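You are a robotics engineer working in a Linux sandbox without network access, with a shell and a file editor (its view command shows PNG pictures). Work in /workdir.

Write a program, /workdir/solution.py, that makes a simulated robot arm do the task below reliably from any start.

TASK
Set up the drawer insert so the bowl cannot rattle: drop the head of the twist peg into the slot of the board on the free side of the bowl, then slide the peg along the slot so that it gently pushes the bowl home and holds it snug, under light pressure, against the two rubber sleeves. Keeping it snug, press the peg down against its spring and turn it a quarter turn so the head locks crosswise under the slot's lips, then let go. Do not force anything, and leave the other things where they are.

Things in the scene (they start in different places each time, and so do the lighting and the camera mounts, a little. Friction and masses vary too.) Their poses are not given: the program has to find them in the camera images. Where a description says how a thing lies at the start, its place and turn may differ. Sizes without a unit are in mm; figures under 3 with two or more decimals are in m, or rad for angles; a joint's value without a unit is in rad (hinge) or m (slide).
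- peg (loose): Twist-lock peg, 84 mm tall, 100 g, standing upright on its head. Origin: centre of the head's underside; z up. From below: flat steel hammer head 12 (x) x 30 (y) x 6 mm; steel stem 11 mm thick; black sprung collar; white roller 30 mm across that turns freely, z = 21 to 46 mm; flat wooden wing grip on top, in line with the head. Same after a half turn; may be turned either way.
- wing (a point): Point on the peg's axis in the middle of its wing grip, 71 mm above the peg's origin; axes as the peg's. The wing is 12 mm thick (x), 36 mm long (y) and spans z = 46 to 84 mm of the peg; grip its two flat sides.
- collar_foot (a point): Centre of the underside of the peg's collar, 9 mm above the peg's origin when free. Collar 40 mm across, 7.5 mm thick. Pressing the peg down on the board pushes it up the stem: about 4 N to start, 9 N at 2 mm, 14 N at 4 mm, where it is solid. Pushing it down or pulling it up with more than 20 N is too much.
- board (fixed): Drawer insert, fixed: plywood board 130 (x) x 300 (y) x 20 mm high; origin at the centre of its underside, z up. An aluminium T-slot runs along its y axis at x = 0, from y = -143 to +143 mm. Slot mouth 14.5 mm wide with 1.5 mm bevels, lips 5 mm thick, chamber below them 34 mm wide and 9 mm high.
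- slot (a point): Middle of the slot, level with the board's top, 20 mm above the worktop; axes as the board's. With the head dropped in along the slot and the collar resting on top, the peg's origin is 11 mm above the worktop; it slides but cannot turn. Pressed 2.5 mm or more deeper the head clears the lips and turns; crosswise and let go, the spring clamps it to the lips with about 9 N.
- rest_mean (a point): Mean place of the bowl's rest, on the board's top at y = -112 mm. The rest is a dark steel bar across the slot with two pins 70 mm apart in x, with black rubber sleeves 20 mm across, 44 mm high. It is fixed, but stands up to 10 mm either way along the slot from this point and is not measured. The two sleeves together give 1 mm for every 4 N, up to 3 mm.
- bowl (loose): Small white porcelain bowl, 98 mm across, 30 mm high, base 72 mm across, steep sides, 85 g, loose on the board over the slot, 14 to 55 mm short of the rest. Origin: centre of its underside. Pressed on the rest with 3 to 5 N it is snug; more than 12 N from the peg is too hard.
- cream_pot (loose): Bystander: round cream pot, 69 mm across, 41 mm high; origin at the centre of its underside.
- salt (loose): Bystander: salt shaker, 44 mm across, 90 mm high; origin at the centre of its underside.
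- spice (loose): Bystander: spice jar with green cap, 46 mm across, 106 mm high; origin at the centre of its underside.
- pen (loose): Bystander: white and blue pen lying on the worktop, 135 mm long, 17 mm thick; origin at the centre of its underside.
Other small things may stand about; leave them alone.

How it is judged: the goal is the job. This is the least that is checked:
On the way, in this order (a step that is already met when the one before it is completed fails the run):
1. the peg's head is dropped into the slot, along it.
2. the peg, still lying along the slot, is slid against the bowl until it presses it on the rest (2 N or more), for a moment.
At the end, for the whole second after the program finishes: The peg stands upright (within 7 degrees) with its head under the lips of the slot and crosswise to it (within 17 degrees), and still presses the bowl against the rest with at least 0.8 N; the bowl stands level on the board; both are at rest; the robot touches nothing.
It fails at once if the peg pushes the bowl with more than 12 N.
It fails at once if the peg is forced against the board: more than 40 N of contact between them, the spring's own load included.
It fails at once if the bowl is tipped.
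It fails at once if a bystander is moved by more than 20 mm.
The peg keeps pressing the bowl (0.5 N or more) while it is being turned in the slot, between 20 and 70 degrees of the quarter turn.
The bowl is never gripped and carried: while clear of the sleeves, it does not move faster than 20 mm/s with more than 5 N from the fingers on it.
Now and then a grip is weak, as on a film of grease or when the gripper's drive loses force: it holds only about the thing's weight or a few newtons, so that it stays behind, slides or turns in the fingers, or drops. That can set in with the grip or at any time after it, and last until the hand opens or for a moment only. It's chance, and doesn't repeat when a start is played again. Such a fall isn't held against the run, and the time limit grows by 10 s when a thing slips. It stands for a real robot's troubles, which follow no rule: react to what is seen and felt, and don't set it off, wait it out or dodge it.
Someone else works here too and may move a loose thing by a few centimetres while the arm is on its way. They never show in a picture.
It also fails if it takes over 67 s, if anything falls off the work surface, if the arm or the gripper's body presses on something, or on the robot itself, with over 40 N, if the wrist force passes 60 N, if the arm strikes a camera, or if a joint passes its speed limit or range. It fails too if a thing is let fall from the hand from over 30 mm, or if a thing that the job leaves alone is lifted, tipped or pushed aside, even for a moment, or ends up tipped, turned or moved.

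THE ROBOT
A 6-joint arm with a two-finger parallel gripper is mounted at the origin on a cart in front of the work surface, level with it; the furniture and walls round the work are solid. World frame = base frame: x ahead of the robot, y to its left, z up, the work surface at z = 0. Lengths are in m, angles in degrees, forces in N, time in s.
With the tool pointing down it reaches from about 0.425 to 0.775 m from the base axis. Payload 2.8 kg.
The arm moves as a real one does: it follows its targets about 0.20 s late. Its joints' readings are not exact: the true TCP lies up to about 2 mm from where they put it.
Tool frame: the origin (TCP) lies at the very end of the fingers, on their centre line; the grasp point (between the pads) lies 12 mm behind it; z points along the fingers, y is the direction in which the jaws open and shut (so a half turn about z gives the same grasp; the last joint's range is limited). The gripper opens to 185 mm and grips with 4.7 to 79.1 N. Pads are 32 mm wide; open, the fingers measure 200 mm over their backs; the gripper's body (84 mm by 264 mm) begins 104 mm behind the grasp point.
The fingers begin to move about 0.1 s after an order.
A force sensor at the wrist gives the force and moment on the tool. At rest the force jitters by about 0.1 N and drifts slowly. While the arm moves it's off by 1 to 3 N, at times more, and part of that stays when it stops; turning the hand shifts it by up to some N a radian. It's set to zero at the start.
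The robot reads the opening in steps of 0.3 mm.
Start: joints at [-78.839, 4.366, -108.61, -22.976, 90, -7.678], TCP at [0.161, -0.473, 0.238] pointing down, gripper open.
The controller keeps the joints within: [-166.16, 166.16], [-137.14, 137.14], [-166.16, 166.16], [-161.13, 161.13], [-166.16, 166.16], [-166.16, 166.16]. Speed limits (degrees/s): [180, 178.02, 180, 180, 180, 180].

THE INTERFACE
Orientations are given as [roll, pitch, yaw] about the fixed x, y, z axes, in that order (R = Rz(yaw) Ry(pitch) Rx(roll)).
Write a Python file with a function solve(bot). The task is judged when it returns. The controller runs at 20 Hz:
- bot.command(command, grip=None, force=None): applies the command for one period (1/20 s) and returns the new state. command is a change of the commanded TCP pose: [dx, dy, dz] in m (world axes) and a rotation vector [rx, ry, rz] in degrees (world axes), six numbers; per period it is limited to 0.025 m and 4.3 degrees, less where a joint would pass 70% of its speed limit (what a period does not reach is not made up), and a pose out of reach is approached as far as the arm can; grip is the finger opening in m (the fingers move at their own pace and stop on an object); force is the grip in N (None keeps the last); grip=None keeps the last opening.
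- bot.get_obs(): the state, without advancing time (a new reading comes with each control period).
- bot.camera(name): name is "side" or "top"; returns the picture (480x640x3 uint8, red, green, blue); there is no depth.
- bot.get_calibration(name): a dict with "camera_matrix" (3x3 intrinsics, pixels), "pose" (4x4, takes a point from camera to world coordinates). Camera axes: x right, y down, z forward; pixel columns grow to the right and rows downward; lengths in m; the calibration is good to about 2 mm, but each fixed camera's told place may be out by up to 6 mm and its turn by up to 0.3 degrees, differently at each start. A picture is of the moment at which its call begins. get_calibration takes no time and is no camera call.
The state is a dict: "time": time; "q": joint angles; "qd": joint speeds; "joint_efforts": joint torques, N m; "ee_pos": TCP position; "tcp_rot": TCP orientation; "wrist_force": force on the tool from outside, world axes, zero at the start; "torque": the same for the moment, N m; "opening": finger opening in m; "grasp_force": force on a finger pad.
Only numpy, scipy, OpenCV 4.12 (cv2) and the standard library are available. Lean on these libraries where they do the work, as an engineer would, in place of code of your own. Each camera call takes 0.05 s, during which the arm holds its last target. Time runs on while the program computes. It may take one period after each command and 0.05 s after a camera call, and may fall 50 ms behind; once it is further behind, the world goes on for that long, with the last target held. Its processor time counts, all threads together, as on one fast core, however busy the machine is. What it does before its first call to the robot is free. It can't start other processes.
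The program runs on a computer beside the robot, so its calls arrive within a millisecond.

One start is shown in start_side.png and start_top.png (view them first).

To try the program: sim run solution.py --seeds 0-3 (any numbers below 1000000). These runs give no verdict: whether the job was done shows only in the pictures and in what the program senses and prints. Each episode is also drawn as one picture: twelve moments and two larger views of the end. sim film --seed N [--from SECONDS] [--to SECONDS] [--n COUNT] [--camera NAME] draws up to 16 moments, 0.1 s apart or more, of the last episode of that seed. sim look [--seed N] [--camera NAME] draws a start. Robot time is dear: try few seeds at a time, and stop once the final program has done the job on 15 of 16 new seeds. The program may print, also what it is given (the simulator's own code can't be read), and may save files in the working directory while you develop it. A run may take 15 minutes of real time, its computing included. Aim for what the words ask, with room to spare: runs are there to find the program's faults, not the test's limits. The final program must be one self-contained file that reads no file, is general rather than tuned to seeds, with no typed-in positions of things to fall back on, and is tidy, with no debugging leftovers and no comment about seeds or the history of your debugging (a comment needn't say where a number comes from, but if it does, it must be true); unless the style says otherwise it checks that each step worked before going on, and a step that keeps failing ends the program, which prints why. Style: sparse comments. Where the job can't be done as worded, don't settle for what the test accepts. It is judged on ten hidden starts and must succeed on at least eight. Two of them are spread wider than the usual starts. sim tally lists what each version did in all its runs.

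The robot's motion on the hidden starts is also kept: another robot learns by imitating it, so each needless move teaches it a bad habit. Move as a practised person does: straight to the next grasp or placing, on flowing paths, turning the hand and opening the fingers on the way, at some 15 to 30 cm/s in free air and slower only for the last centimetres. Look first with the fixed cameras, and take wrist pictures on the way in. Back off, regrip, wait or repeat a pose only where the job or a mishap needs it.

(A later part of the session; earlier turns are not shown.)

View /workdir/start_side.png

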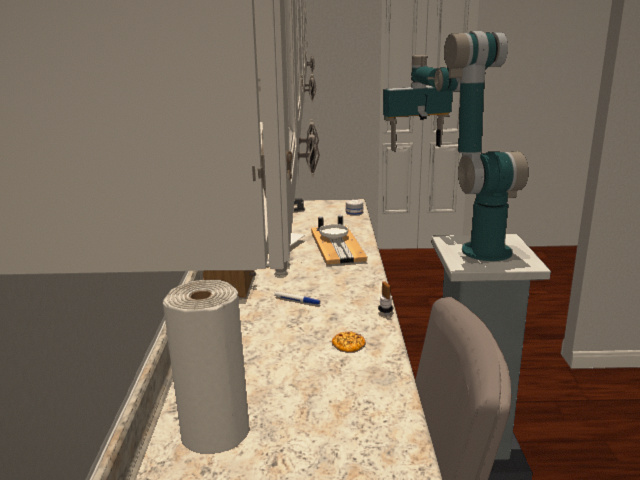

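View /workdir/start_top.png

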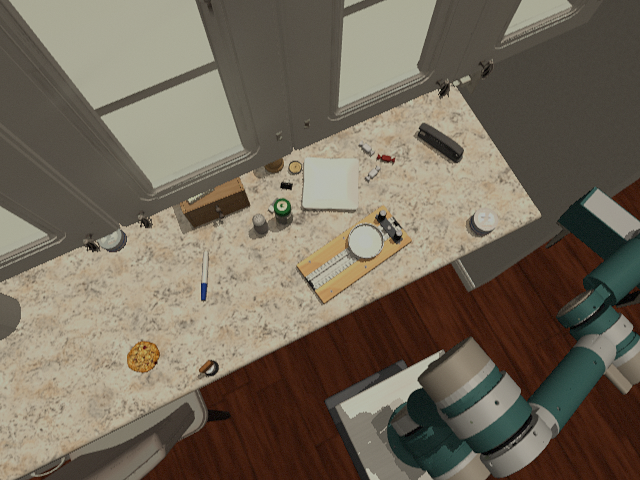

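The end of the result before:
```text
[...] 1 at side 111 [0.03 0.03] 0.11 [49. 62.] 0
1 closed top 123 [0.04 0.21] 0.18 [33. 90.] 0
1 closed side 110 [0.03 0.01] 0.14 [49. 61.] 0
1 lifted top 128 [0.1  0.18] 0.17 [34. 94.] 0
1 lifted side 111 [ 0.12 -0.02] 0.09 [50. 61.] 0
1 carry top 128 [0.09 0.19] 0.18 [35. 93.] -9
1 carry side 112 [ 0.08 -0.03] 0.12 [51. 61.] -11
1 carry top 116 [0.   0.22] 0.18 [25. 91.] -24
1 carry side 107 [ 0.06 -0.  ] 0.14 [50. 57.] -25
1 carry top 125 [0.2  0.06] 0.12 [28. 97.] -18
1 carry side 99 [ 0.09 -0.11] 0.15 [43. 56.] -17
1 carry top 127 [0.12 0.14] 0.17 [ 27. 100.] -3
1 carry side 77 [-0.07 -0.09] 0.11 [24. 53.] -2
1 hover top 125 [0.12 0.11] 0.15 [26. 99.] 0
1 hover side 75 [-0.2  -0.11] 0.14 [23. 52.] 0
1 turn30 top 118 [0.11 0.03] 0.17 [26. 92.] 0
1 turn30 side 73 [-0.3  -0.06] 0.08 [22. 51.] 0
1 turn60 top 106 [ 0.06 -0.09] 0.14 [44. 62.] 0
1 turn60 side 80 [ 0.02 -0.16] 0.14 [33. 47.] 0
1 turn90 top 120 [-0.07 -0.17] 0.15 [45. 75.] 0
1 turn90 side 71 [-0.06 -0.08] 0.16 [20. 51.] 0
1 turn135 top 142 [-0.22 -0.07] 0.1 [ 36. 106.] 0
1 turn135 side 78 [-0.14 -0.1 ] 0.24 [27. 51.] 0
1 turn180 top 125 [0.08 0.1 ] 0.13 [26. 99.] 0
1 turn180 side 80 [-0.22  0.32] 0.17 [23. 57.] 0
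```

```bash
cd /workdir; cat > part_vision.py <<'E'
"""Lock the twist peg in the board's slot so that it holds the bowl snug against the rest."""
import itertools
from collections import deque

import cv2
import numpy as np
from scipy.spatial.transform import Rotation

DT = 0.05
UP = np.array([0.0, 0.0, 1.0])
SEARCH_X, SEARCH_Y = (0.30, 0.72), (-0.50, 0.65)

BOARD_TOP = 0.020
SEATED = 0.011          # height of the peg's origin with its collar resting on the board
GRIP_HEIGHT = 0.059     # TCP above the peg's origin, with the pads on the middle of the wing
BOWL_TO_PEG = 0.049 + 0.015
REST_TO_BOWL = np.sqrt((0.049 + 0.010) ** 2 - 0.035 ** 2)


def box(half_x, half_y, z0, z1):
    return np.array(list(itertools.product((-half_x, half_x), (-half_y, half_y), (z0, z1))))


def cylinder(radius, z0, z1):
    turn = np.linspace(0, 2 * np.pi, 32, endpoint=False)
    return np.array([(radius * np.cos(a), radius * np.sin(a), z) for a in turn for z in (z0, z1)])


HAND_SHELL = box(0.0252, 0.1315, 0.129, 0.225)     # the gripper's teal housing, above the TCP
PLYWOOD = box(0.065, 0.150, 0, BOARD_TOP)
RAIL = box(0.020, 0.150, BOARD_TOP, BOARD_TOP)
BOWL_RIM = cylinder(0.049, BOARD_TOP + 0.029, BOARD_TOP + 0.029)
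WING = box(0.006, 0.018, 0.046, 0.084)
ROLLER = cylinder(0.015, 0.021, 0.046)
COLLAR = cylinder(0.020, 0.009, 0.0165)


class Trouble(Exception):
    """A step did not work."""


def rot_z(angle):
    c, s = np.cos(angle), np.sin(angle)
    return np.array([[c, -s, 0], [s, c, 0], [0, 0, 1]])


def wrap_half(angle):
    return (angle + np.pi / 2) % np.pi - np.pi / 2


def hand_axes(obs):
    """The tool's axes, turned to match those of a held peg: z up, y along the wing."""
    tool = Rotation.from_euler("xyz", obs["tcp_rot"], degrees=True).as_matrix()
    return np.c_[tool[:, 1], tool[:, 0], -tool[:, 2]]


def grid(xs, ys, z=0.0):
    return np.stack(np.meshgrid(xs, ys, [z], indexing="ij"), -1)[:, :, 0]


def sample(image, uv):
    flat = uv.reshape(-1, uv.shape[-2], 2).astype(np.float32)
    values = cv2.remap(image, flat, None, cv2.INTER_LINEAR, borderMode=cv2.BORDER_REPLICATE)
    return values.reshape(uv.shape[:-1] + image.shape[2:])


def ramp(value, low, high):
    return np.clip((value - low) / (high - low), 0, 1)


def outline(vertices, uv):
    """Points on a convex body's silhouette, a pixel apart, and their outward image normals."""
    hull = cv2.convexHull(uv.astype(np.float32), returnPoints=False)[:, 0]
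    hull = np.r_[hull, hull[0]]
    sides = np.diff(uv[hull], axis=0)
    length = np.hypot(*sides.T)
    start = np.r_[0, np.cumsum(length)]
    along = np.arange(0.5, start[-1])
    k = np.searchsorted(start, along) - 1
    share = ((along - start[k]) / length[k])[:, None]
    points = vertices[hull[k]] * (1 - share) + vertices[hull[k + 1]] * share
    return points, np.c_[sides[k, 1], -sides[k, 0]] / length[k, None]


def best_shift(feature, uv, normals, reach):
    """The image shift that gives an outline most contrast, inside over outside, and that contrast."""
    steps = np.arange(-reach, reach + 0.1, 1.0 if reach > 3 else 0.5)
    shifts = grid(steps, steps)[..., :2].reshape(-1, 1, 2)
    contrast = sample(feature, uv + shifts - normals) - sample(feature, uv + shifts + normals)
    score = (np.sign(contrast) * np.sqrt(abs(contrast))).mean(1)
    return shifts[score.argmax(), 0], max(score.max(), 0) ** 2


def find_edges(feature, uv, normals):
    """Sub-pixel places near uv where the feature falls off outwards, and which of them are clear."""
    steps = np.arange(-2, 2.01, 0.25)
    line = uv[:, None] + steps[:, None] * normals[:, None]
    fall = sample(feature, line - 0.75 * normals[:, None]) - sample(feature, line + 0.75 * normals[:, None])
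    peak = fall.max(1)
    weight = np.maximum(fall - 0.6 * peak[:, None], 0)
    offset = weight @ steps / (weight.sum(1) + 1e-9)
    clear = (peak > 0.3 * max(np.percentile(peak, 75), 1e-6)) & (abs(steps[fall.argmax(1)]) < 2)
    return uv + offset[:, None] * normals, clear


class Picture:
    """Colour features of one picture, balanced on the worktop, and the robot's state at its moment."""

    def __init__(self, camera, image, obs, white):
        self.camera, self.obs = camera, obs
        red, green, blue = cv2.split(image.astype(np.float32))
        self.teal = (green + blue) / 2 - red
        red, green, blue = red / white[0], green / white[1], blue / white[2]
        self.light = (red + green + blue) / 3
        self.wood = (red - blue) / (3 * self.light + 0.1)
        self.not_blue = -blue


class Scene:
    """Kalman filter over the errors of the cameras and the arm and the poses of the board and peg."""

    CAMERA = {"top": slice(0, 6), "side": slice(6, 12)}
    ARM = slice(12, 15)      # true TCP less the reported one
    BOARD = slice(15, 18)    # x, y, yaw
    PEG = slice(18, 22)      # x, y, z, yaw: in the world, or in the hand's axes while held

    def __init__(self, bot):
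        self.bot = bot
        self.calibration = {name: bot.get_calibration(name) for name in self.CAMERA}
        self.white = {}
        self.x = np.zeros(22)
        self.cov = np.diag(np.r_[([0.003] * 3 + [0.0025] * 3) * 2, [0.0008] * 3, np.ones(7)] ** 2)
        self.held = False
        self.bowl = self.rest_y = None     # in the board's axes

    def picture(self, camera):
        obs = self.bot.get_obs()
        image = self.bot.camera(camera)
        if camera not in self.white:
            worktop = grid(np.linspace(0.38, 0.56, 20), np.linspace(*SEARCH_Y, 60))
            colours = sample(image, self.project(camera, worktop)).reshape(-1, 3)
            self.white[camera] = np.median(colours, axis=0).tolist()
        return Picture(camera, image, obs, self.white[camera])

    def project(self, camera, points, x=None):
        error = (self.x if x is None else x)[self.CAMERA[camera]]
        told = self.calibration[camera]
        turn = cv2.Rodrigues(error[3:])[0] @ told["pose"][:3, :3]
        pixels = (points - told["pose"][:3, 3] - error[:3]) @ (turn @ told["camera_matrix"].T)
        return pixels[..., :2] / pixels[..., 2:]

    def reset(self, part, value, spread):
        self.x[part] = value
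        self.cov[part, :] = self.cov[:, part] = 0
        self.loosen(part, spread)

    def loosen(self, part, spread):
        self.cov[part, part] += np.diag(np.square(spread))

    def on_hand(self, points, x, obs):
        return points @ hand_axes(obs).T + obs["ee_pos"] + x[self.ARM]

    def on_board(self, points, x=None, obs=None):
        px, py, yaw = (self.x if x is None else x)[self.BOARD]
        return points @ rot_z(yaw).T + (px, py, 0)

    def on_peg(self, points, x, obs):
        points = points @ rot_z(x[self.PEG][3]).T + x[self.PEG][:3]
        return self.on_hand(points, x, obs) if self.held else points

    def in_board_axes(self, point):
        px, py, yaw = self.x[self.BOARD]
        return (point - (px, py, 0)) @ rot_z(yaw)

    def pixels(self, pic, place, points, x=None):
        x = self.x if x is None else x
        return self.project(pic.camera, place(points, x, pic.obs), x)

    def silhouette(self, pic, place, body, hidden_by=()):
        points, normals = outline(body, self.pixels(pic, place, body))
        uv = self.pixels(pic, place, points)
        seen = ((uv > 4) & (uv < (635, 475))).all(1)
        for other in hidden_by:
            hull = cv2.convexHull(self.pixels(pic, place, other).astype(np.float32))
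            seen &= [cv2.pointPolygonTest(hull, tuple(p), True) < -0.7 for p in uv]
        return points[seen], normals[seen]

    def correct(self, pic, place, points, normals, edges, common):
        """Robust update on edge points that share an unknown image shift of `common` pixels."""
        def across(x):
            return (self.pixels(pic, place, points, x) * normals).sum(1)

        size = len(self.x)
        here = across(self.x)
        slope = np.array([across(self.x + step) - here for step in 1e-6 * np.eye(size)]).T / 1e-6
        slope = np.c_[slope, normals]
        miss = (edges * normals).sum(1) - here
        prior = np.diag(np.r_[np.zeros(size), common ** 2, common ** 2])
        prior[:size, :size] = self.cov
        weight = np.ones(len(miss))
        for _ in range(5):
            information = slope.T * weight / 0.5 ** 2
            cov = np.linalg.solve(np.eye(size + 2) + prior @ information @ slope, prior)
            change = cov @ information @ miss
            weight = 1 / (1 + ((miss - slope @ change) / 0.6) ** 2) ** 2
        self.x += change[:size]
        self.cov = (cov + cov.T)[:size, :size] / 2

    def fit(self, pic, place, feature, points, normals, reach, common, least):
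        """Find an outline within `reach` pixels of where it is expected and learn from it."""
        if len(points) < 10:
            return False
        uv = self.pixels(pic, place, points)
        shift, contrast = best_shift(feature, uv, normals, reach)
        edges, clear = find_edges(feature, uv + shift, normals)
        if contrast < least or clear.sum() < 10:
            return False
        self.correct(pic, place, points[clear], normals[clear], edges[clear], common)
        return True

    def see_hand(self, pic, reach=2):
        points, normals = self.silhouette(pic, self.on_hand, HAND_SHELL)
        uv = self.pixels(pic, self.on_hand, points)
        shift, _ = best_shift(np.clip(pic.teal, 2, 18), uv, normals, reach)
        edges, clear = find_edges(pic.teal, uv + shift, normals)
        clear &= (sample(pic.teal, edges - normals) > 6) & (sample(pic.teal, edges + 2 * normals) < 5)
        if clear.sum() > 30:
            self.correct(pic, self.on_hand, points[clear], normals[clear], edges[clear], 0.25)

    def find_board(self, top, side):
        cell, half = 0.005, 34
        plan = grid(np.arange(SEARCH_X[0] - 0.15, SEARCH_X[1] + 0.15, cell), np.arange(*SEARCH_Y, cell), BOARD_TOP)
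        wood = sample(top.wood, self.project("top", plan))
        wood = ramp(wood, 0.03, 0.09) * (1 - ramp(wood, 0.28, 0.36))
        around = grid(*[np.arange(-half, half + 1) * cell] * 2)
        matches = []
        for yaw in np.radians(np.arange(0, 180, 5)):
            x, y, _ = np.moveaxis(abs(around @ rot_z(yaw)), -1, 0)
            strips = (x > 0.020) & (x < 0.065) & (y < 0.150)
            margin = (x < 0.085) & (y < 0.170) & ~strips
            template = (strips / strips.sum() - margin / margin.sum()).astype(np.float32)
            _, score, _, (j, i) = cv2.minMaxLoc(cv2.matchTemplate(wood, template, cv2.TM_CCORR))
            matches.append((score, *plan[i + half, j + half, :2], yaw))
        score, *pose = max(matches)
        if score < 0.3:
            raise Trouble("the board is not in sight")
        self.x[self.BOARD] = pose
        self.find_rest(top, ends=(1, -1))
        for reach in (3, 1):
            self.reset(self.BOARD, self.x[self.BOARD], (0.02, 0.02, 0.1))
            self.fit(top, self.on_board, top.wood, *self.silhouette(top, self.on_board, PLYWOOD), reach, 0.3, 0)
        self.see_rail(top)
        self.fit(side, self.on_board, side.wood, *self.silhouette(side, self.on_board, PLYWOOD), 6, 0.5, 0.01)
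        self.see_rail(side)
        self.find_rest(top)

    def see_rail(self, pic):
        points, normals = self.silhouette(pic, self.on_board, RAIL)
        free = (abs(points[:, 0]) > 0.0199) & (points[:, 1] > 0.03) & (points[:, 1] < 0.14)
        self.fit(pic, self.on_board, -pic.wood, points[free], normals[free], 1, 0.08, 0.01)

    def find_rest(self, top, ends=(1,)):
        """Find the dark bar, turning the board's axes round if it lies at the other end."""
        ys = np.arange(-0.140, -0.084, 0.0005)
        bar = grid(np.r_[-0.020:-0.009:0.002, 0.010:0.021:0.002], ys, BOARD_TOP + 0.004)
        light = [sample(top.light, self.project("top", self.on_board(bar * (1, end, 1)))).mean(0) for end in ends]
        end = int(np.argmin([profile.min() for profile in light]))
        self.x[self.BOARD][2] += np.pi * end
        band = cv2.blur(light[end][None], (44, 1), borderType=cv2.BORDER_REPLICATE)[0]
        self.rest_y = ys[band.argmin()]

    def find_bowl(self, top):
        """Update the bowl's place on the board, if its rim shows."""
        def place(points, x, obs):
            return self.on_board(points, x)

        points, normals = outline(BOWL_RIM, self.pixels(top, place, BOWL_RIM))
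        centres = grid(np.arange(-0.036, 0.037, 0.002), np.arange(-0.080, 0.050, 0.002)).reshape(-1, 1, 3)
        uv = self.pixels(top, place, centres + points[::2])
        contrast = sample(top.wood, uv + 1.5 * normals[::2]) - sample(top.wood, uv - normals[::2])
        score = np.clip(contrast, -0.08, 0.08).mean(1) / 0.08
        if score.max() > 0.3:
            self.bowl = centres[score.argmax(), 0]
        return score.max()

    def peg_likeness(self, pic, places):
        """How well a brown wing, white roller and black collar show at each place, from 0 to 1."""
        towards = (self.calibration[pic.camera]["pose"][:3, 3] - places.mean((0, 1))) * (1, 1, 0)
        towards /= np.linalg.norm(towards)
        base = self.project(pic.camera, places)
        centre = places.mean((0, 1))

        def probe(feature, radius, angles, heights):
            offsets = [radius * rot_z(a) @ towards + z * UP for a in angles for z in heights]
            shifts = self.project(pic.camera, centre + offsets) - self.project(pic.camera, centre[None])
            return np.array([sample(feature, base + shift) for shift in shifts])

        wing = ramp(probe(pic.wood, 0, [0], (0.066, 0.074, 0.082)), 0.06, 0.14).mean(0)
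        collar = probe(pic.light, 0.019, (-0.9, -0.45, 0, 0.45, 0.9), [0.014]).mean(0)
        roller = probe(pic.light, 0.014, (-0.5, 0, 0.5), [0.038]).mean(0)
        plain = 1 - ramp(probe(pic.wood, 0.015, (-0.5, 0, 0.5), [0.026]).mean(0), 0.05, 0.15)
        return wing * plain * (1 - ramp(collar, 0.25, 0.7)) * ramp(roller - collar, 0, 0.2)

    def search_peg(self, pics, xs, ys, z):
        places = grid(xs, ys, z)
        score = np.prod([self.peg_likeness(pic, places) for pic in pics], axis=0) ** (1 / len(pics))
        return places.reshape(-1, 3)[score.argmax()], score.max()

    def peg_outline(self, pic):
        parts = [self.silhouette(pic, self.on_peg, COLLAR, (ROLLER, WING)), self.silhouette(pic, self.on_peg, WING)]
        return [np.concatenate(part) for part in zip(*parts)]

    def locate_peg(self, pics, place):
        """Fit the pose of the peg that stands free near `place`."""
        def contrast(yaw):
            self.x[self.PEG] = *place, yaw
            total = 0
            for pic in pics:
                points, normals = self.silhouette(pic, self.on_peg, WING)
                uv = self.pixels(pic, self.on_peg, points)
                total += best_shift(np.clip(pic.wood, 0, 0.25), uv, normals, 1.5)[1] * len(points)
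            return total

        self.held = False
        self.x[self.PEG] = *place, max(np.radians(np.arange(0, 180, 10)), key=contrast)
        for reach in (2, 1):
            before = self.x.copy(), self.cov.copy()
            self.reset(self.PEG, self.x[self.PEG], (0.02, 0.02, 0, 0.3))
            for pic in pics:
                self.fit(pic, self.on_peg, pic.not_blue, *self.peg_outline(pic), reach, 0.15, 0)
            if reach > 1:
                before[0][self.PEG] = self.x[self.PEG]
                self.x, self.cov = before
E
cat > t6.py <<'E'
import pickle,time,sys
from part_vision import *
np.set_printoptions(precision=1,suppress=True,linewidth=200)
class Fake:
    def __init__(s,d): s.d=d
    def get_obs(s): return s.d['obs']
    def camera(s,c): return s.d[c]
    def get_calibration(s,c): return s.d[c+'_cal']
def crop(sc,pic,im,place,sets,c,w,h,z):
    m=(sc.pixels(pic,place,np.array([c]))[0]).astype(int)-[w//2,h//2]
    a=cv2.resize(im[m[1]:m[1]+h,m[0]:m[0]+w],None,fx=z,fy=z,interpolation=0).copy()
    for pts in sets:
        for q in (sc.pixels(pic,place,pts)-m+.5)*z: cv2.circle(a,tuple(q.astype(int)),1,(0,255,255),-1)
    return a
if __name__=='__main__':
  A=[];B=[]
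  for i in range(16):
    d=pickle.load(open(f'data/d{i}.pkl','rb'));sc=Scene(Fake(d));t0=time.process_time()
    top,side=sc.picture('top'),sc.picture('side');t1=time.process_time()
    sc.see_hand(top,7);sc.see_hand(side,7)
    sc.find_board(top,side);t2=time.process_time();bs=sc.find_bowl(top)
    xs,ys=np.arange(*SEARCH_X,.003),np.arange(*SEARCH_Y,.003)
    pl,s=sc.search_peg([top,side],xs,ys,0);t3=time.process_time()
    G=grid(xs,ys);far=np.linalg.norm(G-pl,axis=-1)>.03;l=[sc.peg_likeness(p,G) for p in (top,side)]
    t3b=time.process_time()
    sc.locate_peg([top,side],pl);t4=time.process_time();p2=sc.x[18:].copy();x=sc.x.copy()
    print(i,'board',x[15:17]*1e3,'%.1f'%np.degrees(wrap_half(x[17])),'rest %.1f'%(sc.rest_y*1e3),'bowl',sc.bowl[:2]*1e3,'%.2f'%bs,'peg',p2[:2]*1e3,(pl-p2[:3])[:2]*1e3,'%.0f'%np.degrees(p2[3]),'sc %.2f (%.2f %.2f) 2nd %.2f (%.2f %.2f)'%(s,l[0][~far].max(),l[1][~far].max(),np.sqrt(l[0]*l[1])[far].max(),l[0][far].max(),l[1][far].max()),np.array([t1-t0,t2-t1,t3-t2,t4-t3b])*1e3)
    A.append(np.hstack([crop(sc,p,d[p.camera],sc.on_peg,[sc.peg_outline(p)[0]],[0,0,.04],28,40,7) for p in (top,side)]))
    B.append(crop(sc,top,d['top'],sc.on_board,[sc.silhouette(top,sc.on_board,PLYWOOD)[0][::4],BOWL_RIM+sc.bowl,grid(np.linspace(-.04,.04,9),[sc.rest_y],.024)[:,0]],[0,0,.02],130,110,3))
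    for p in (top,side):
        pl,s=sc.search_peg([p],np.arange(-.06,.06,.002)+p2[0],np.arange(-.06,.06,.002)+p2[1],0);sc.locate_peg([p],pl);dd=sc.x[18:]-p2;print('     ',p.camera,dd[:2]*1e3,'%.0f'%np.degrees(wrap_half(dd[3])),end='')
    print()
  for n,I in (('a',A),('b',B)): cv2.imwrite(f'pics/{n}.png',np.vstack([np.hstack(I[i*4:i*4+4]) for i in range(4)])[...,::-1])
E
OMP_NUM_THREADS=1 OPENBLAS_NUM_THREADS=1 python3 t6.py
```

View /workdir/pics/a.png

View /workdir/pics/b.png

```text
0 board [482.2 -80.9] 15.3 rest -112.0 bowl [ -2. -40.] 0.74 peg [483.7 401.6] [-0.7  4.4] 37 sc 1.00 (1.00 1.00) 2nd 0.33 (0.51 1.00) [13.2 41.5 41.6 21.6]
      top [-0.1  0.1] 1      side [-0.8 -0.2] -12
1 board [499.5 -67.5] -16.9 rest -104.0 bowl [ -2. -20.] 0.73 peg [ 299.9 -490.6] [ 0.1 -9.4] 6 sc 0.00 (0.00 0.00) 2nd 0.00 (0.72 1.00) [ 7.6 35.6 38.9 22.7]
      top [-18.4 -61.1] 0      side [-46.1 -70.7] -20
2 board [ 510.2 -128.2] 2.7 rest -112.5 bowl [  0. -38.] 0.71 peg [512.4 283.3] [3.6 2.7] 73 sc 0.71 (0.50 1.00) 2nd 0.00 (0.30 1.00) [ 5.2 37.  42.1 21. ]
      top [-0.1  0.3] -3      side [-0.9  0.5] -30
3 board [486.6  16.7] -15.1 rest -114.0 bowl [  0. -32.] 0.73 peg [429.6 393.5] [-0.6  0.5] -1 sc 0.53 (0.90 0.99) 2nd 0.01 (0.27 0.98) [ 5.7 36.8 37.  21.8]
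      top [ 0.1 -0.2] -1      side [ -1.5 -16.1] 0
4 board [489.4 -66.8] -8.1 rest -113.0 bowl [ -6. -22.] 0.78 peg [517.7 231. ] [ 4.3 -2. ] 9 sc 0.09 (1.00 1.00) 2nd 0.02 (0.43 1.00) [ 4.6 37.5 37.8 21.3]
      top [-0.6  0.4] 14      side [  1.2 -28.2] 2
5 board [493.1 -44.6] -14.8 rest -108.0 bowl [ -4. -24.] 0.72 peg [537.3  82.7] [ 5.7 -3.7] 164 sc 0.14 (0.02 1.00) 2nd 0.00 (0.47 1.00) [ 4.1 38.1 39.8 19.3]
      top [ 0.6 -0.2] 2      side [-2.5 11.2] 66
6 board [501.8  26.9] -4.3 rest -109.0 bowl [  0. -40.] 0.74 peg [442.5 270.3] [1.5 3.7] 12 sc 0.91 (0.82 1.00) 2nd 0.00 (0.06 1.00) [ 3.1 39.  40.1 23.5]
      top [-0.7  0.2] 7      side [0.5 0.3] -4
7 board [ 475.6 -102.6] -9.8 rest -104.5 bowl [ -2. -34.] 0.78 peg [458.3 244.2] [ 0.7 -3.2] 2 sc 0.71 (1.00 0.90) 2nd 0.25 (0.54 0.81) [ 3.7 36.5 39.2 19.6]
      top [-0.4  0.1] 7      side [ -0.9 -24.7] -1
8 board [472.9 -55.7] 9.7 rest -114.0 bowl [ -6. -34.] 0.78 peg [304.5 533.5] [-4.5 10.5] 11 sc 0.01 (0.01 0.04) 2nd 0.00 (0.95 0.86) [ 3.2 37.6 41.  21.2]
      top [ 28.8 -59.9] -15      side [-23.3  11.3] -36
9 board [496.9   7. ] 8.9 rest -103.5 bowl [ -8. -34.] 0.78 peg [500.4 386.8] [ 0.6 -1.8] -5 sc 0.19 (1.00 0.90) 2nd 0.00 (0.65 0.97) [ 3.7 38.3 38.6 21.2]
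      top [-0.3  0.1] -10      side [ -0.4 -16.6] 3
10 board [473.4 -73.2] -12.8 rest -118.0 bowl [ -4. -22.] 0.70 peg [421.4 425.5] [1.6 7.5] 83 sc 0.02 (0.01 0.85) 2nd 0.00 (0.34 0.85) [ 3.8 37.2 38.5 20.8]
      top [0.  0.2] 2      side [ -2.7 -22.6] 3
11 board [468.5 127.5] -11.8 rest -116.5 bowl [  0. -26.] 0.73 peg [386.9 366.8] [-2.9  3.2] 177 sc 0.40 (0.35 1.00) 2nd 0.00 (0.75 1.00) [ 4.2 39.9 39.4 20.8]
      top [-0.5  0.6] -4      side [ 0.4 -3.4] -7
12 board [495.7 -10. ] -16.8 rest -103.0 bowl [  0. -26.] 0.73 peg [481.  224.9] [-1.  -1.9] 51 sc 0.79 (1.00 0.77) 2nd 0.39 (0.28 0.76) [ 3.2 34.8 36.9 22. ]
      top [-0.5  0.5] -0      side [ 1.2 -7.3] -9
13 board [514.1 -49.8] -8.2 rest -101.0 bowl [ -2. -20.] 0.70 peg [493.1 240.6] [ 1.9 -2.6] 3 sc 0.62 (0.70 1.00) 2nd 0.00 (0.03 1.00) [ 2.6 32.2 34.6 20.3]
      top [0.3 0.4] 7      side [ -5.4 -12.1] -26
14 board [498.4 -44.6] 12.4 rest -111.0 bowl [ -4. -32.] 0.69 peg [ 299.6 -507.7] [0.4 7.7] 17 sc 0.00 (0.00 0.00) 2nd 0.00 (1.00 1.00) [ 4.8 37.6 41.8 20.2]
      top [-64.  -62.6] -36      side [-67.6 -78.3] -12
15 board [473.  126.8] -15.8 rest -119.0 bowl [ -2. -24.] 0.75 peg [406.8 397. ] [1.2 6. ] 74 sc 0.35 (0.12 1.00) 2nd 0.01 (0.22 1.00) [ 4.2 36.2 40.1 20.4]
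      top [-0.6  0.1] -0      side [ 1.5 -1.2] -35
```

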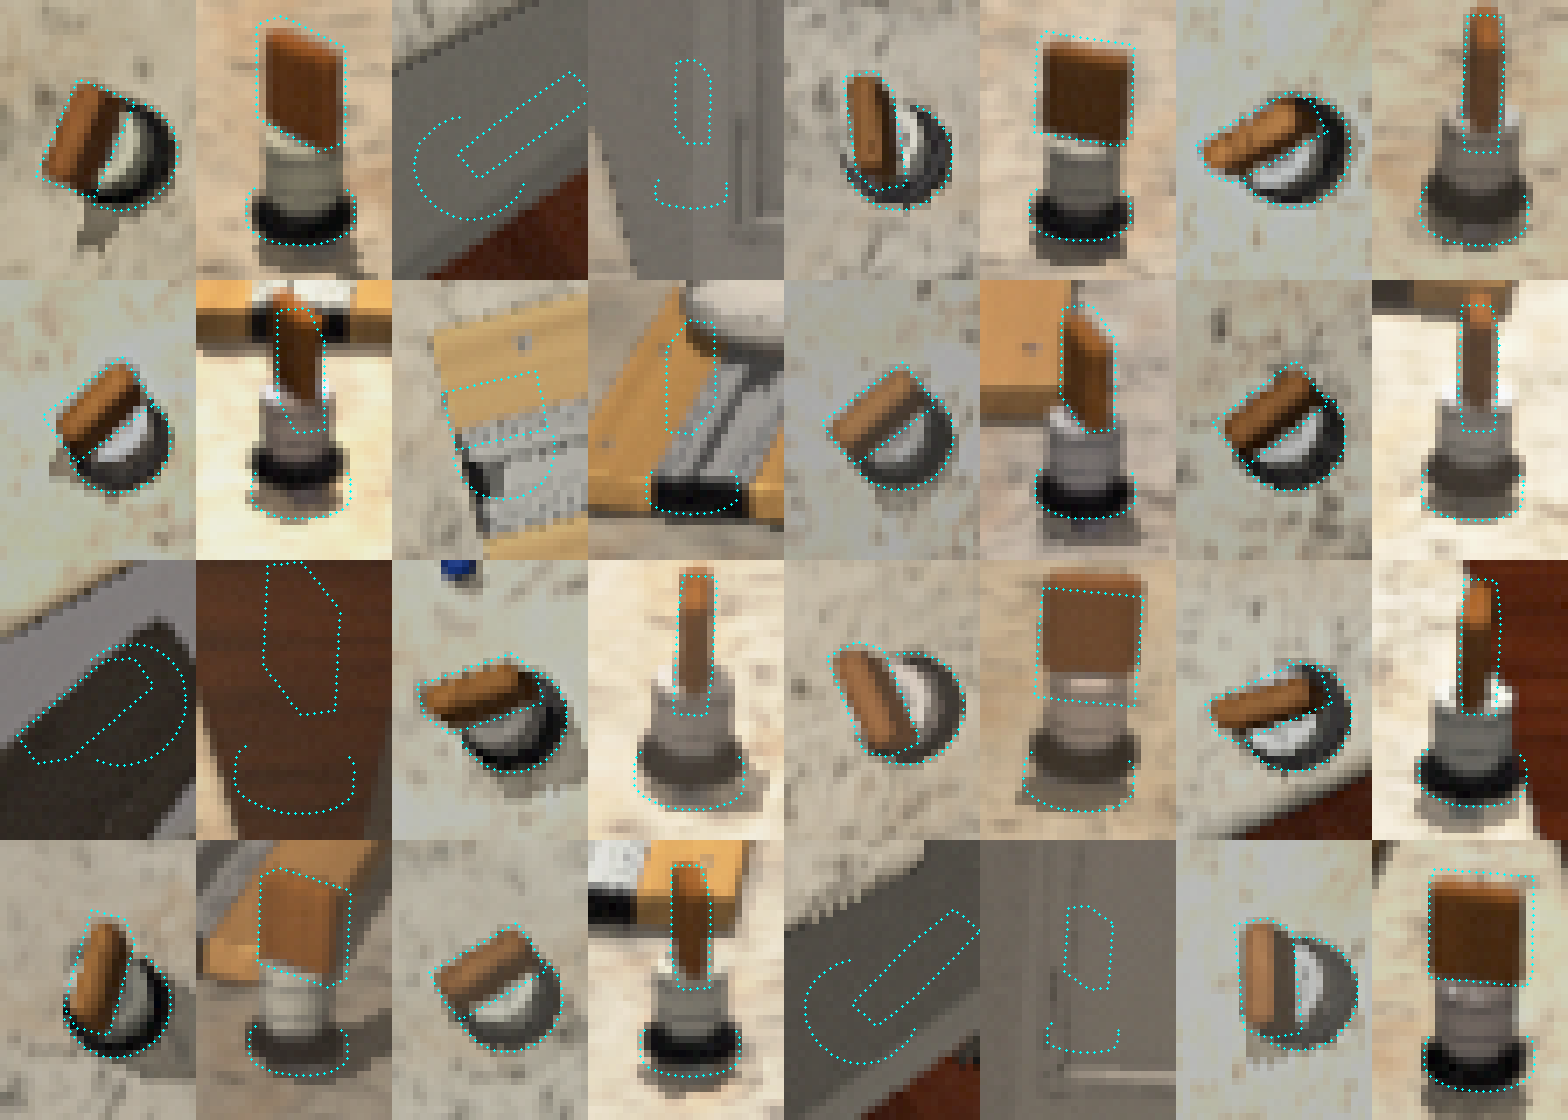

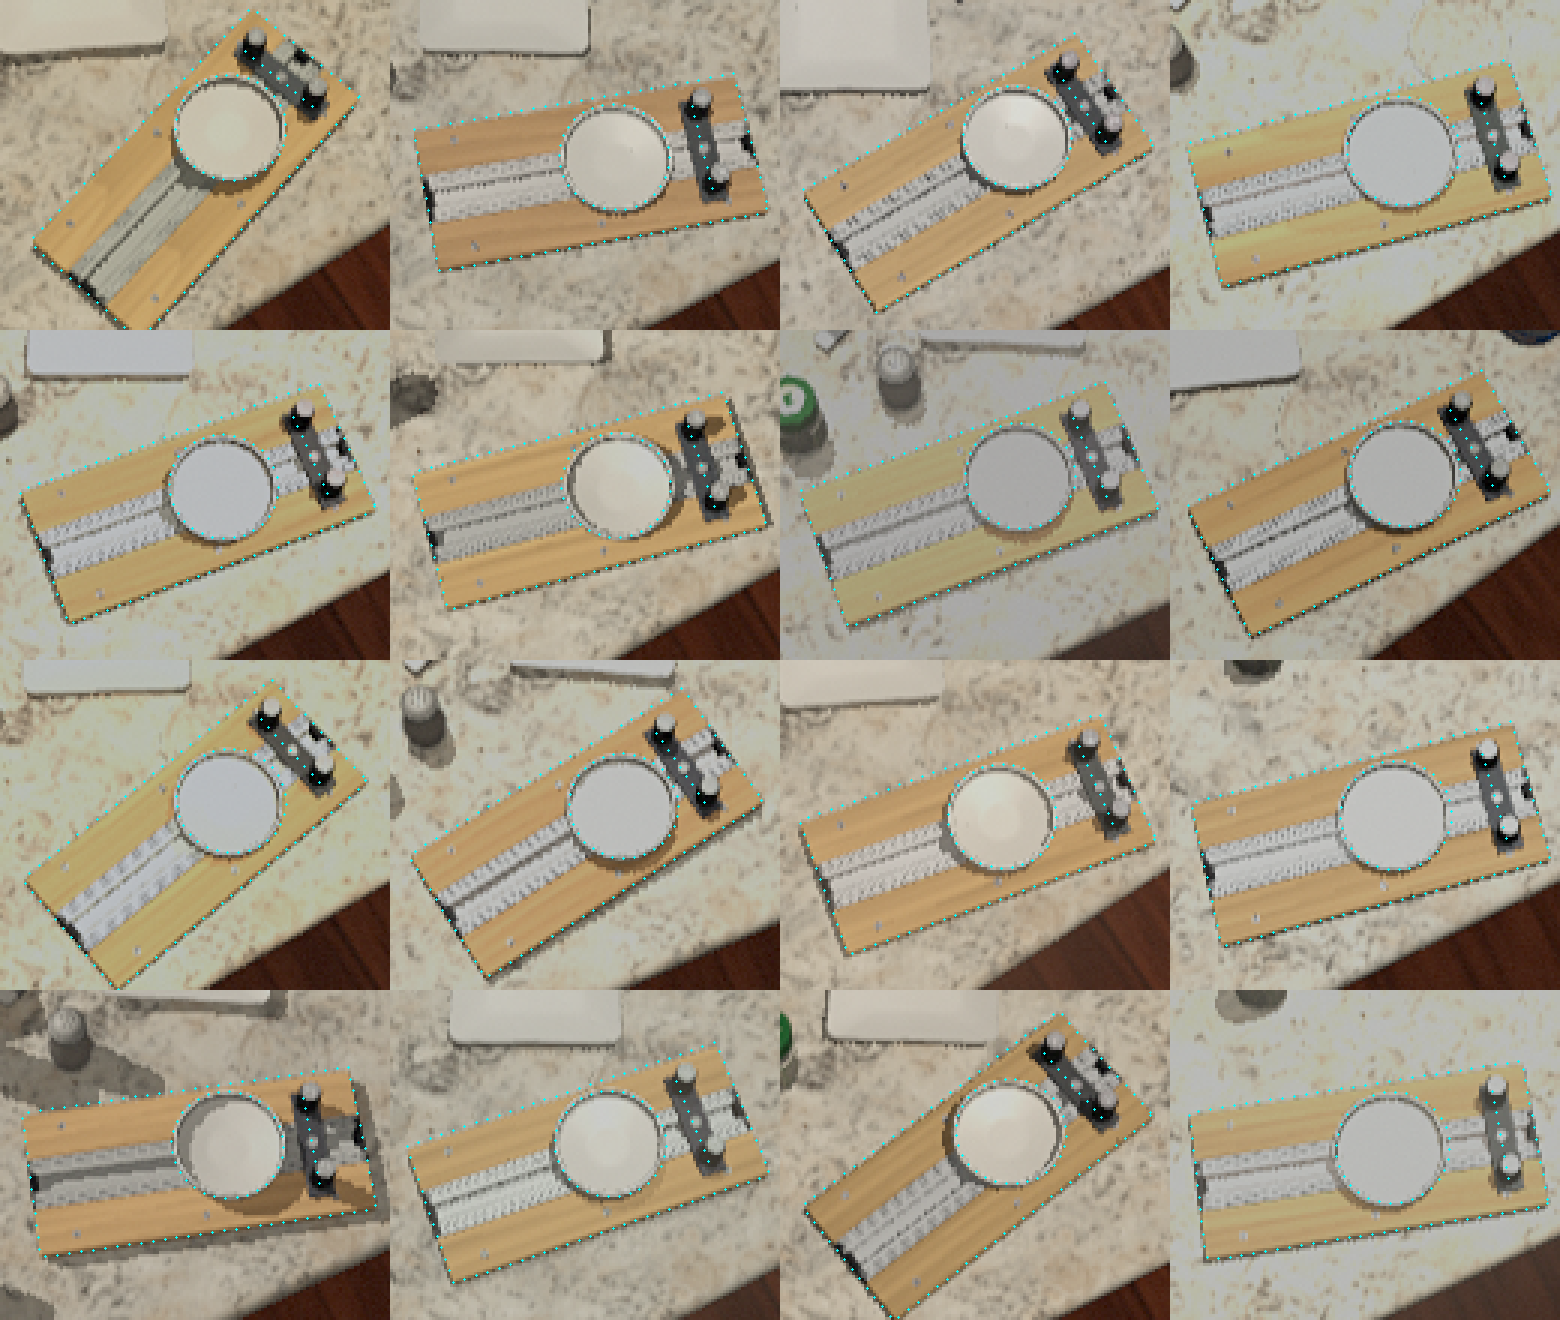

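```bash
cd /workdir; python3 - <<'E'
s=open('part_vision.py').read()
a=s.index('    def peg_likeness');b=s.index('    def search_peg')
s=s[:a]+'''    def peg_likeness(self, pic, places):
        """How well a brown wing, white roller and black collar show at each place, from 0 to 1."""
        towards = (self.calibration[pic.camera]["pose"][:3, 3] - places) * (1, 1, 0)
        towards /= np.linalg.norm(towards, axis=-1, keepdims=True)

        def probe(feature, radius, angles, heights):
            spots = [places + radius * towards @ rot_z(a) + z * UP for a in angles for z in heights]
            return sample(feature, self.project(pic.camera, np.array(spots)))

        wing = ramp(probe(pic.wood, 0, [0], (0.060, 0.071, 0.082)), 0.03, 0.12).mean(0)
        collar = probe(pic.light, 0.019, (-1, -0.5, 0, 0.5, 1), [0.0145]).mean(0)
        roller = probe(pic.light, 0.013, (-0.6, 0, 0.6), [0.043]).mean(0)
        plain = 1 - ramp(probe(pic.wood, 0.015, (-0.5, 0, 0.5), [0.026]).mean(0), 0.05, 0.15)
        return wing * plain * (1 - ramp(collar, 0.1, 0.8)) * ramp(roller - collar, -0.05, 0.2)

'''+s[b:]
a=s.index('    def peg_outline');b=s.index('    def locate_peg')
s=s[:a]+'''    def peg_outline(self, pic, wing=True):
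        """Edges of the peg's dark parts, with normals pointing away from them."""
        parts = [self.silhouette(pic, self.on_peg, COLLAR, (ROLLER, WING))]
        points, normals = self.silhouette(pic, self.on_peg, ROLLER, [WING])
        foot = points[:, 2] < 0.023
        parts.append((points[foot], -normals[foot]))
        if wing:
            parts.append(self.silhouette(pic, self.on_peg, WING))
        return [np.concatenate(part) for part in zip(*parts)]

'''+s[b:]
s=s.replace("self.not_blue = -blue","self.dark = -np.sqrt(blue)").replace('not_blue','dark')
s=s.replace("steps = np.arange(-2, 2.01, 0.25)","steps = np.arange(-1.5, 1.51, 0.25)").replace("(abs(steps[fall.argmax(1)]) < 2)","(abs(steps[fall.argmax(1)]) < 1.5)")
s=s.replace("""                points, normals = self.silhouette(pic, self.on_peg, WING)
                uv = self.pixels(pic, self.on_peg, points)
                total += best_shift(np.clip(pic.wood, 0, 0.25), uv, normals, 1.5)[1] * len(points)""","""                points, normals = self.silhouette(pic, self.on_peg, WING)
                uv = self.pixels(pic, self.on_peg, points)
                total += best_shift(pic.wood, uv, normals, 1.5)[1]""")
open('part_vision.py','w').write(s)
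E
export OMP_NUM_THREADS=1 OPENBLAS_NUM_THREADS=1; python3 t6.py | cut -c55-,1-3 | paste - - >/dev/null; python3 t6.py | sed 's/board.*peg/peg/'
```

View /workdir/pics/a.png

```text
0 peg [483.6 401.5] [2.4 1.5] 28 sc 0.86 (0.91 0.99) 2nd 0.28 (0.55 1.00) [ 11.   35.4 130.1  21.1]
      top [0. 1.] 13      side [-0.5 -0.7] -4
1 peg [396.4 227.5] [ 2.6 -7.5] -4 sc 0.77 (0.86 0.96) 2nd 0.04 (0.43 1.00) [  7.4  32.1 112.2  18.1]
      top [ 0.5 -0.3] 4      side [-0.9  1.9] -1
2 peg [512.  282.9] [1.  0.1] 75 sc 0.77 (0.69 0.93) 2nd 0.00 (0.43 0.85) [  4.2  35.7 109.7  19.3]
      top [-0.2  0.2] -0      side [-1.   0.7] -35
3 peg [430.3 390.5] [1.7 0.5] -2 sc 0.50 (0.87 0.77) 2nd 0.14 (0.56 0.76) [  3.4  40.3 115.8  19.6]
      top [-0.  0.] -2      side [-0.7 -9.7] 1
4 peg [515.6 230.8] [ 3.4 -1.8] 14 sc 0.23 (0.77 0.96) 2nd 0.07 (0.54 0.96) [  3.8  34.9 113.7  20.6]
      top [-0.2  0.4] 4      side [  3.2 -28.8] -5
5 peg [400.  418.2] [ 2.  -0.2] 91 sc 0.69 (0.93 0.97) 2nd 0.31 (0.37 0.96) [ 3.9 37.8 91.1 20.7]
      top [0.2 0.3] -0      side [ 1.4 -6. ] -53
6 peg [443.1 269.9] [0.9 1.1] 8 sc 0.82 (0.70 0.98) 2nd 0.14 (0.27 0.81) [  4.6  36.  104.5  17.3]
      top [-0.5  0.5] 12      side [0.3 0.7] -1
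7 peg [507.4   0.2] [2.6 3.8] 69 sc 0.19 (0.12 0.70) 2nd 0.15 (0.81 0.76) [  3.6  33.4 113.9  18.1]
      top [ 4.3 33.6] -78      side [-12.4  -2.1] -65
8 peg [405.5  39.8] [-0.5  0.2] 10 sc 0.11 (0.02 0.72) 2nd 0.07 (0.79 0.64) [ 4.1 32.9 96.1 18.6]
      top [64.9 42.9] 0      side [ 1.8 -1.7] 20
9 peg [500.4 384.7] [ 0.6 -2.7] -1 sc 0.21 (0.94 0.72) 2nd 0.07 (0.67 0.76) [  2.9  37.6 111.2  19.1]
      top [-0.1  0.2] -16      side [ -0.6 -12.4] -1
10 peg [409.9 429.9] [1.1 3.1] 87 sc 0.62 (0.65 0.66) 2nd 0.02 (0.33 0.36) [  3.8  34.5 118.7  17.7]
      top [-0.1  0.2] 2      side [-0.3 -0.4] -9
11 peg [385.6 366.2] [1.4 0.8] 167 sc 0.71 (0.75 1.00) 2nd 0.03 (0.49 0.97) [ 3.2 36.8 99.2 21.6]
      top [-0.4  0.5] -6      side [ 0.8 -3.3] 4
12 peg [481.2 224.2] [-1.2 -1.2] 51 sc 0.66 (0.98 0.63) 2nd 0.37 (0.61 0.63) [  3.   38.6 114.4  20.4]
      top [-0.3  0.3] 1      side [ 1.2 -5.5] -8
13 peg [492.7 243.6] [2.3 0.4] 2 sc 0.71 (0.62 0.99) 2nd 0.02 (0.38 0.88) [  4.7  36.8 114.7  24.9]
      top [0.6 0.3] 11      side [-0.4  0.7] -2
14 peg [ 300.5 -507.8] [-0.5  7.8] 115 sc 0.00 (0.00 0.00) 2nd 0.00 (0.81 1.00) [ 5.1 35.5 99.1 18.2]
      top [-44.7  44.2] 77      side [-71.3 -76.9] 44
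15 peg [405.5 397.2] [2.5 2.8] 63 sc 0.72 (0.52 0.99) 2nd 0.03 (0.26 1.00) [  3.3  35.9 109.2  20.1]
      top [-0.5  0.1] 13      side [ 2.4 -0.5] -27
```

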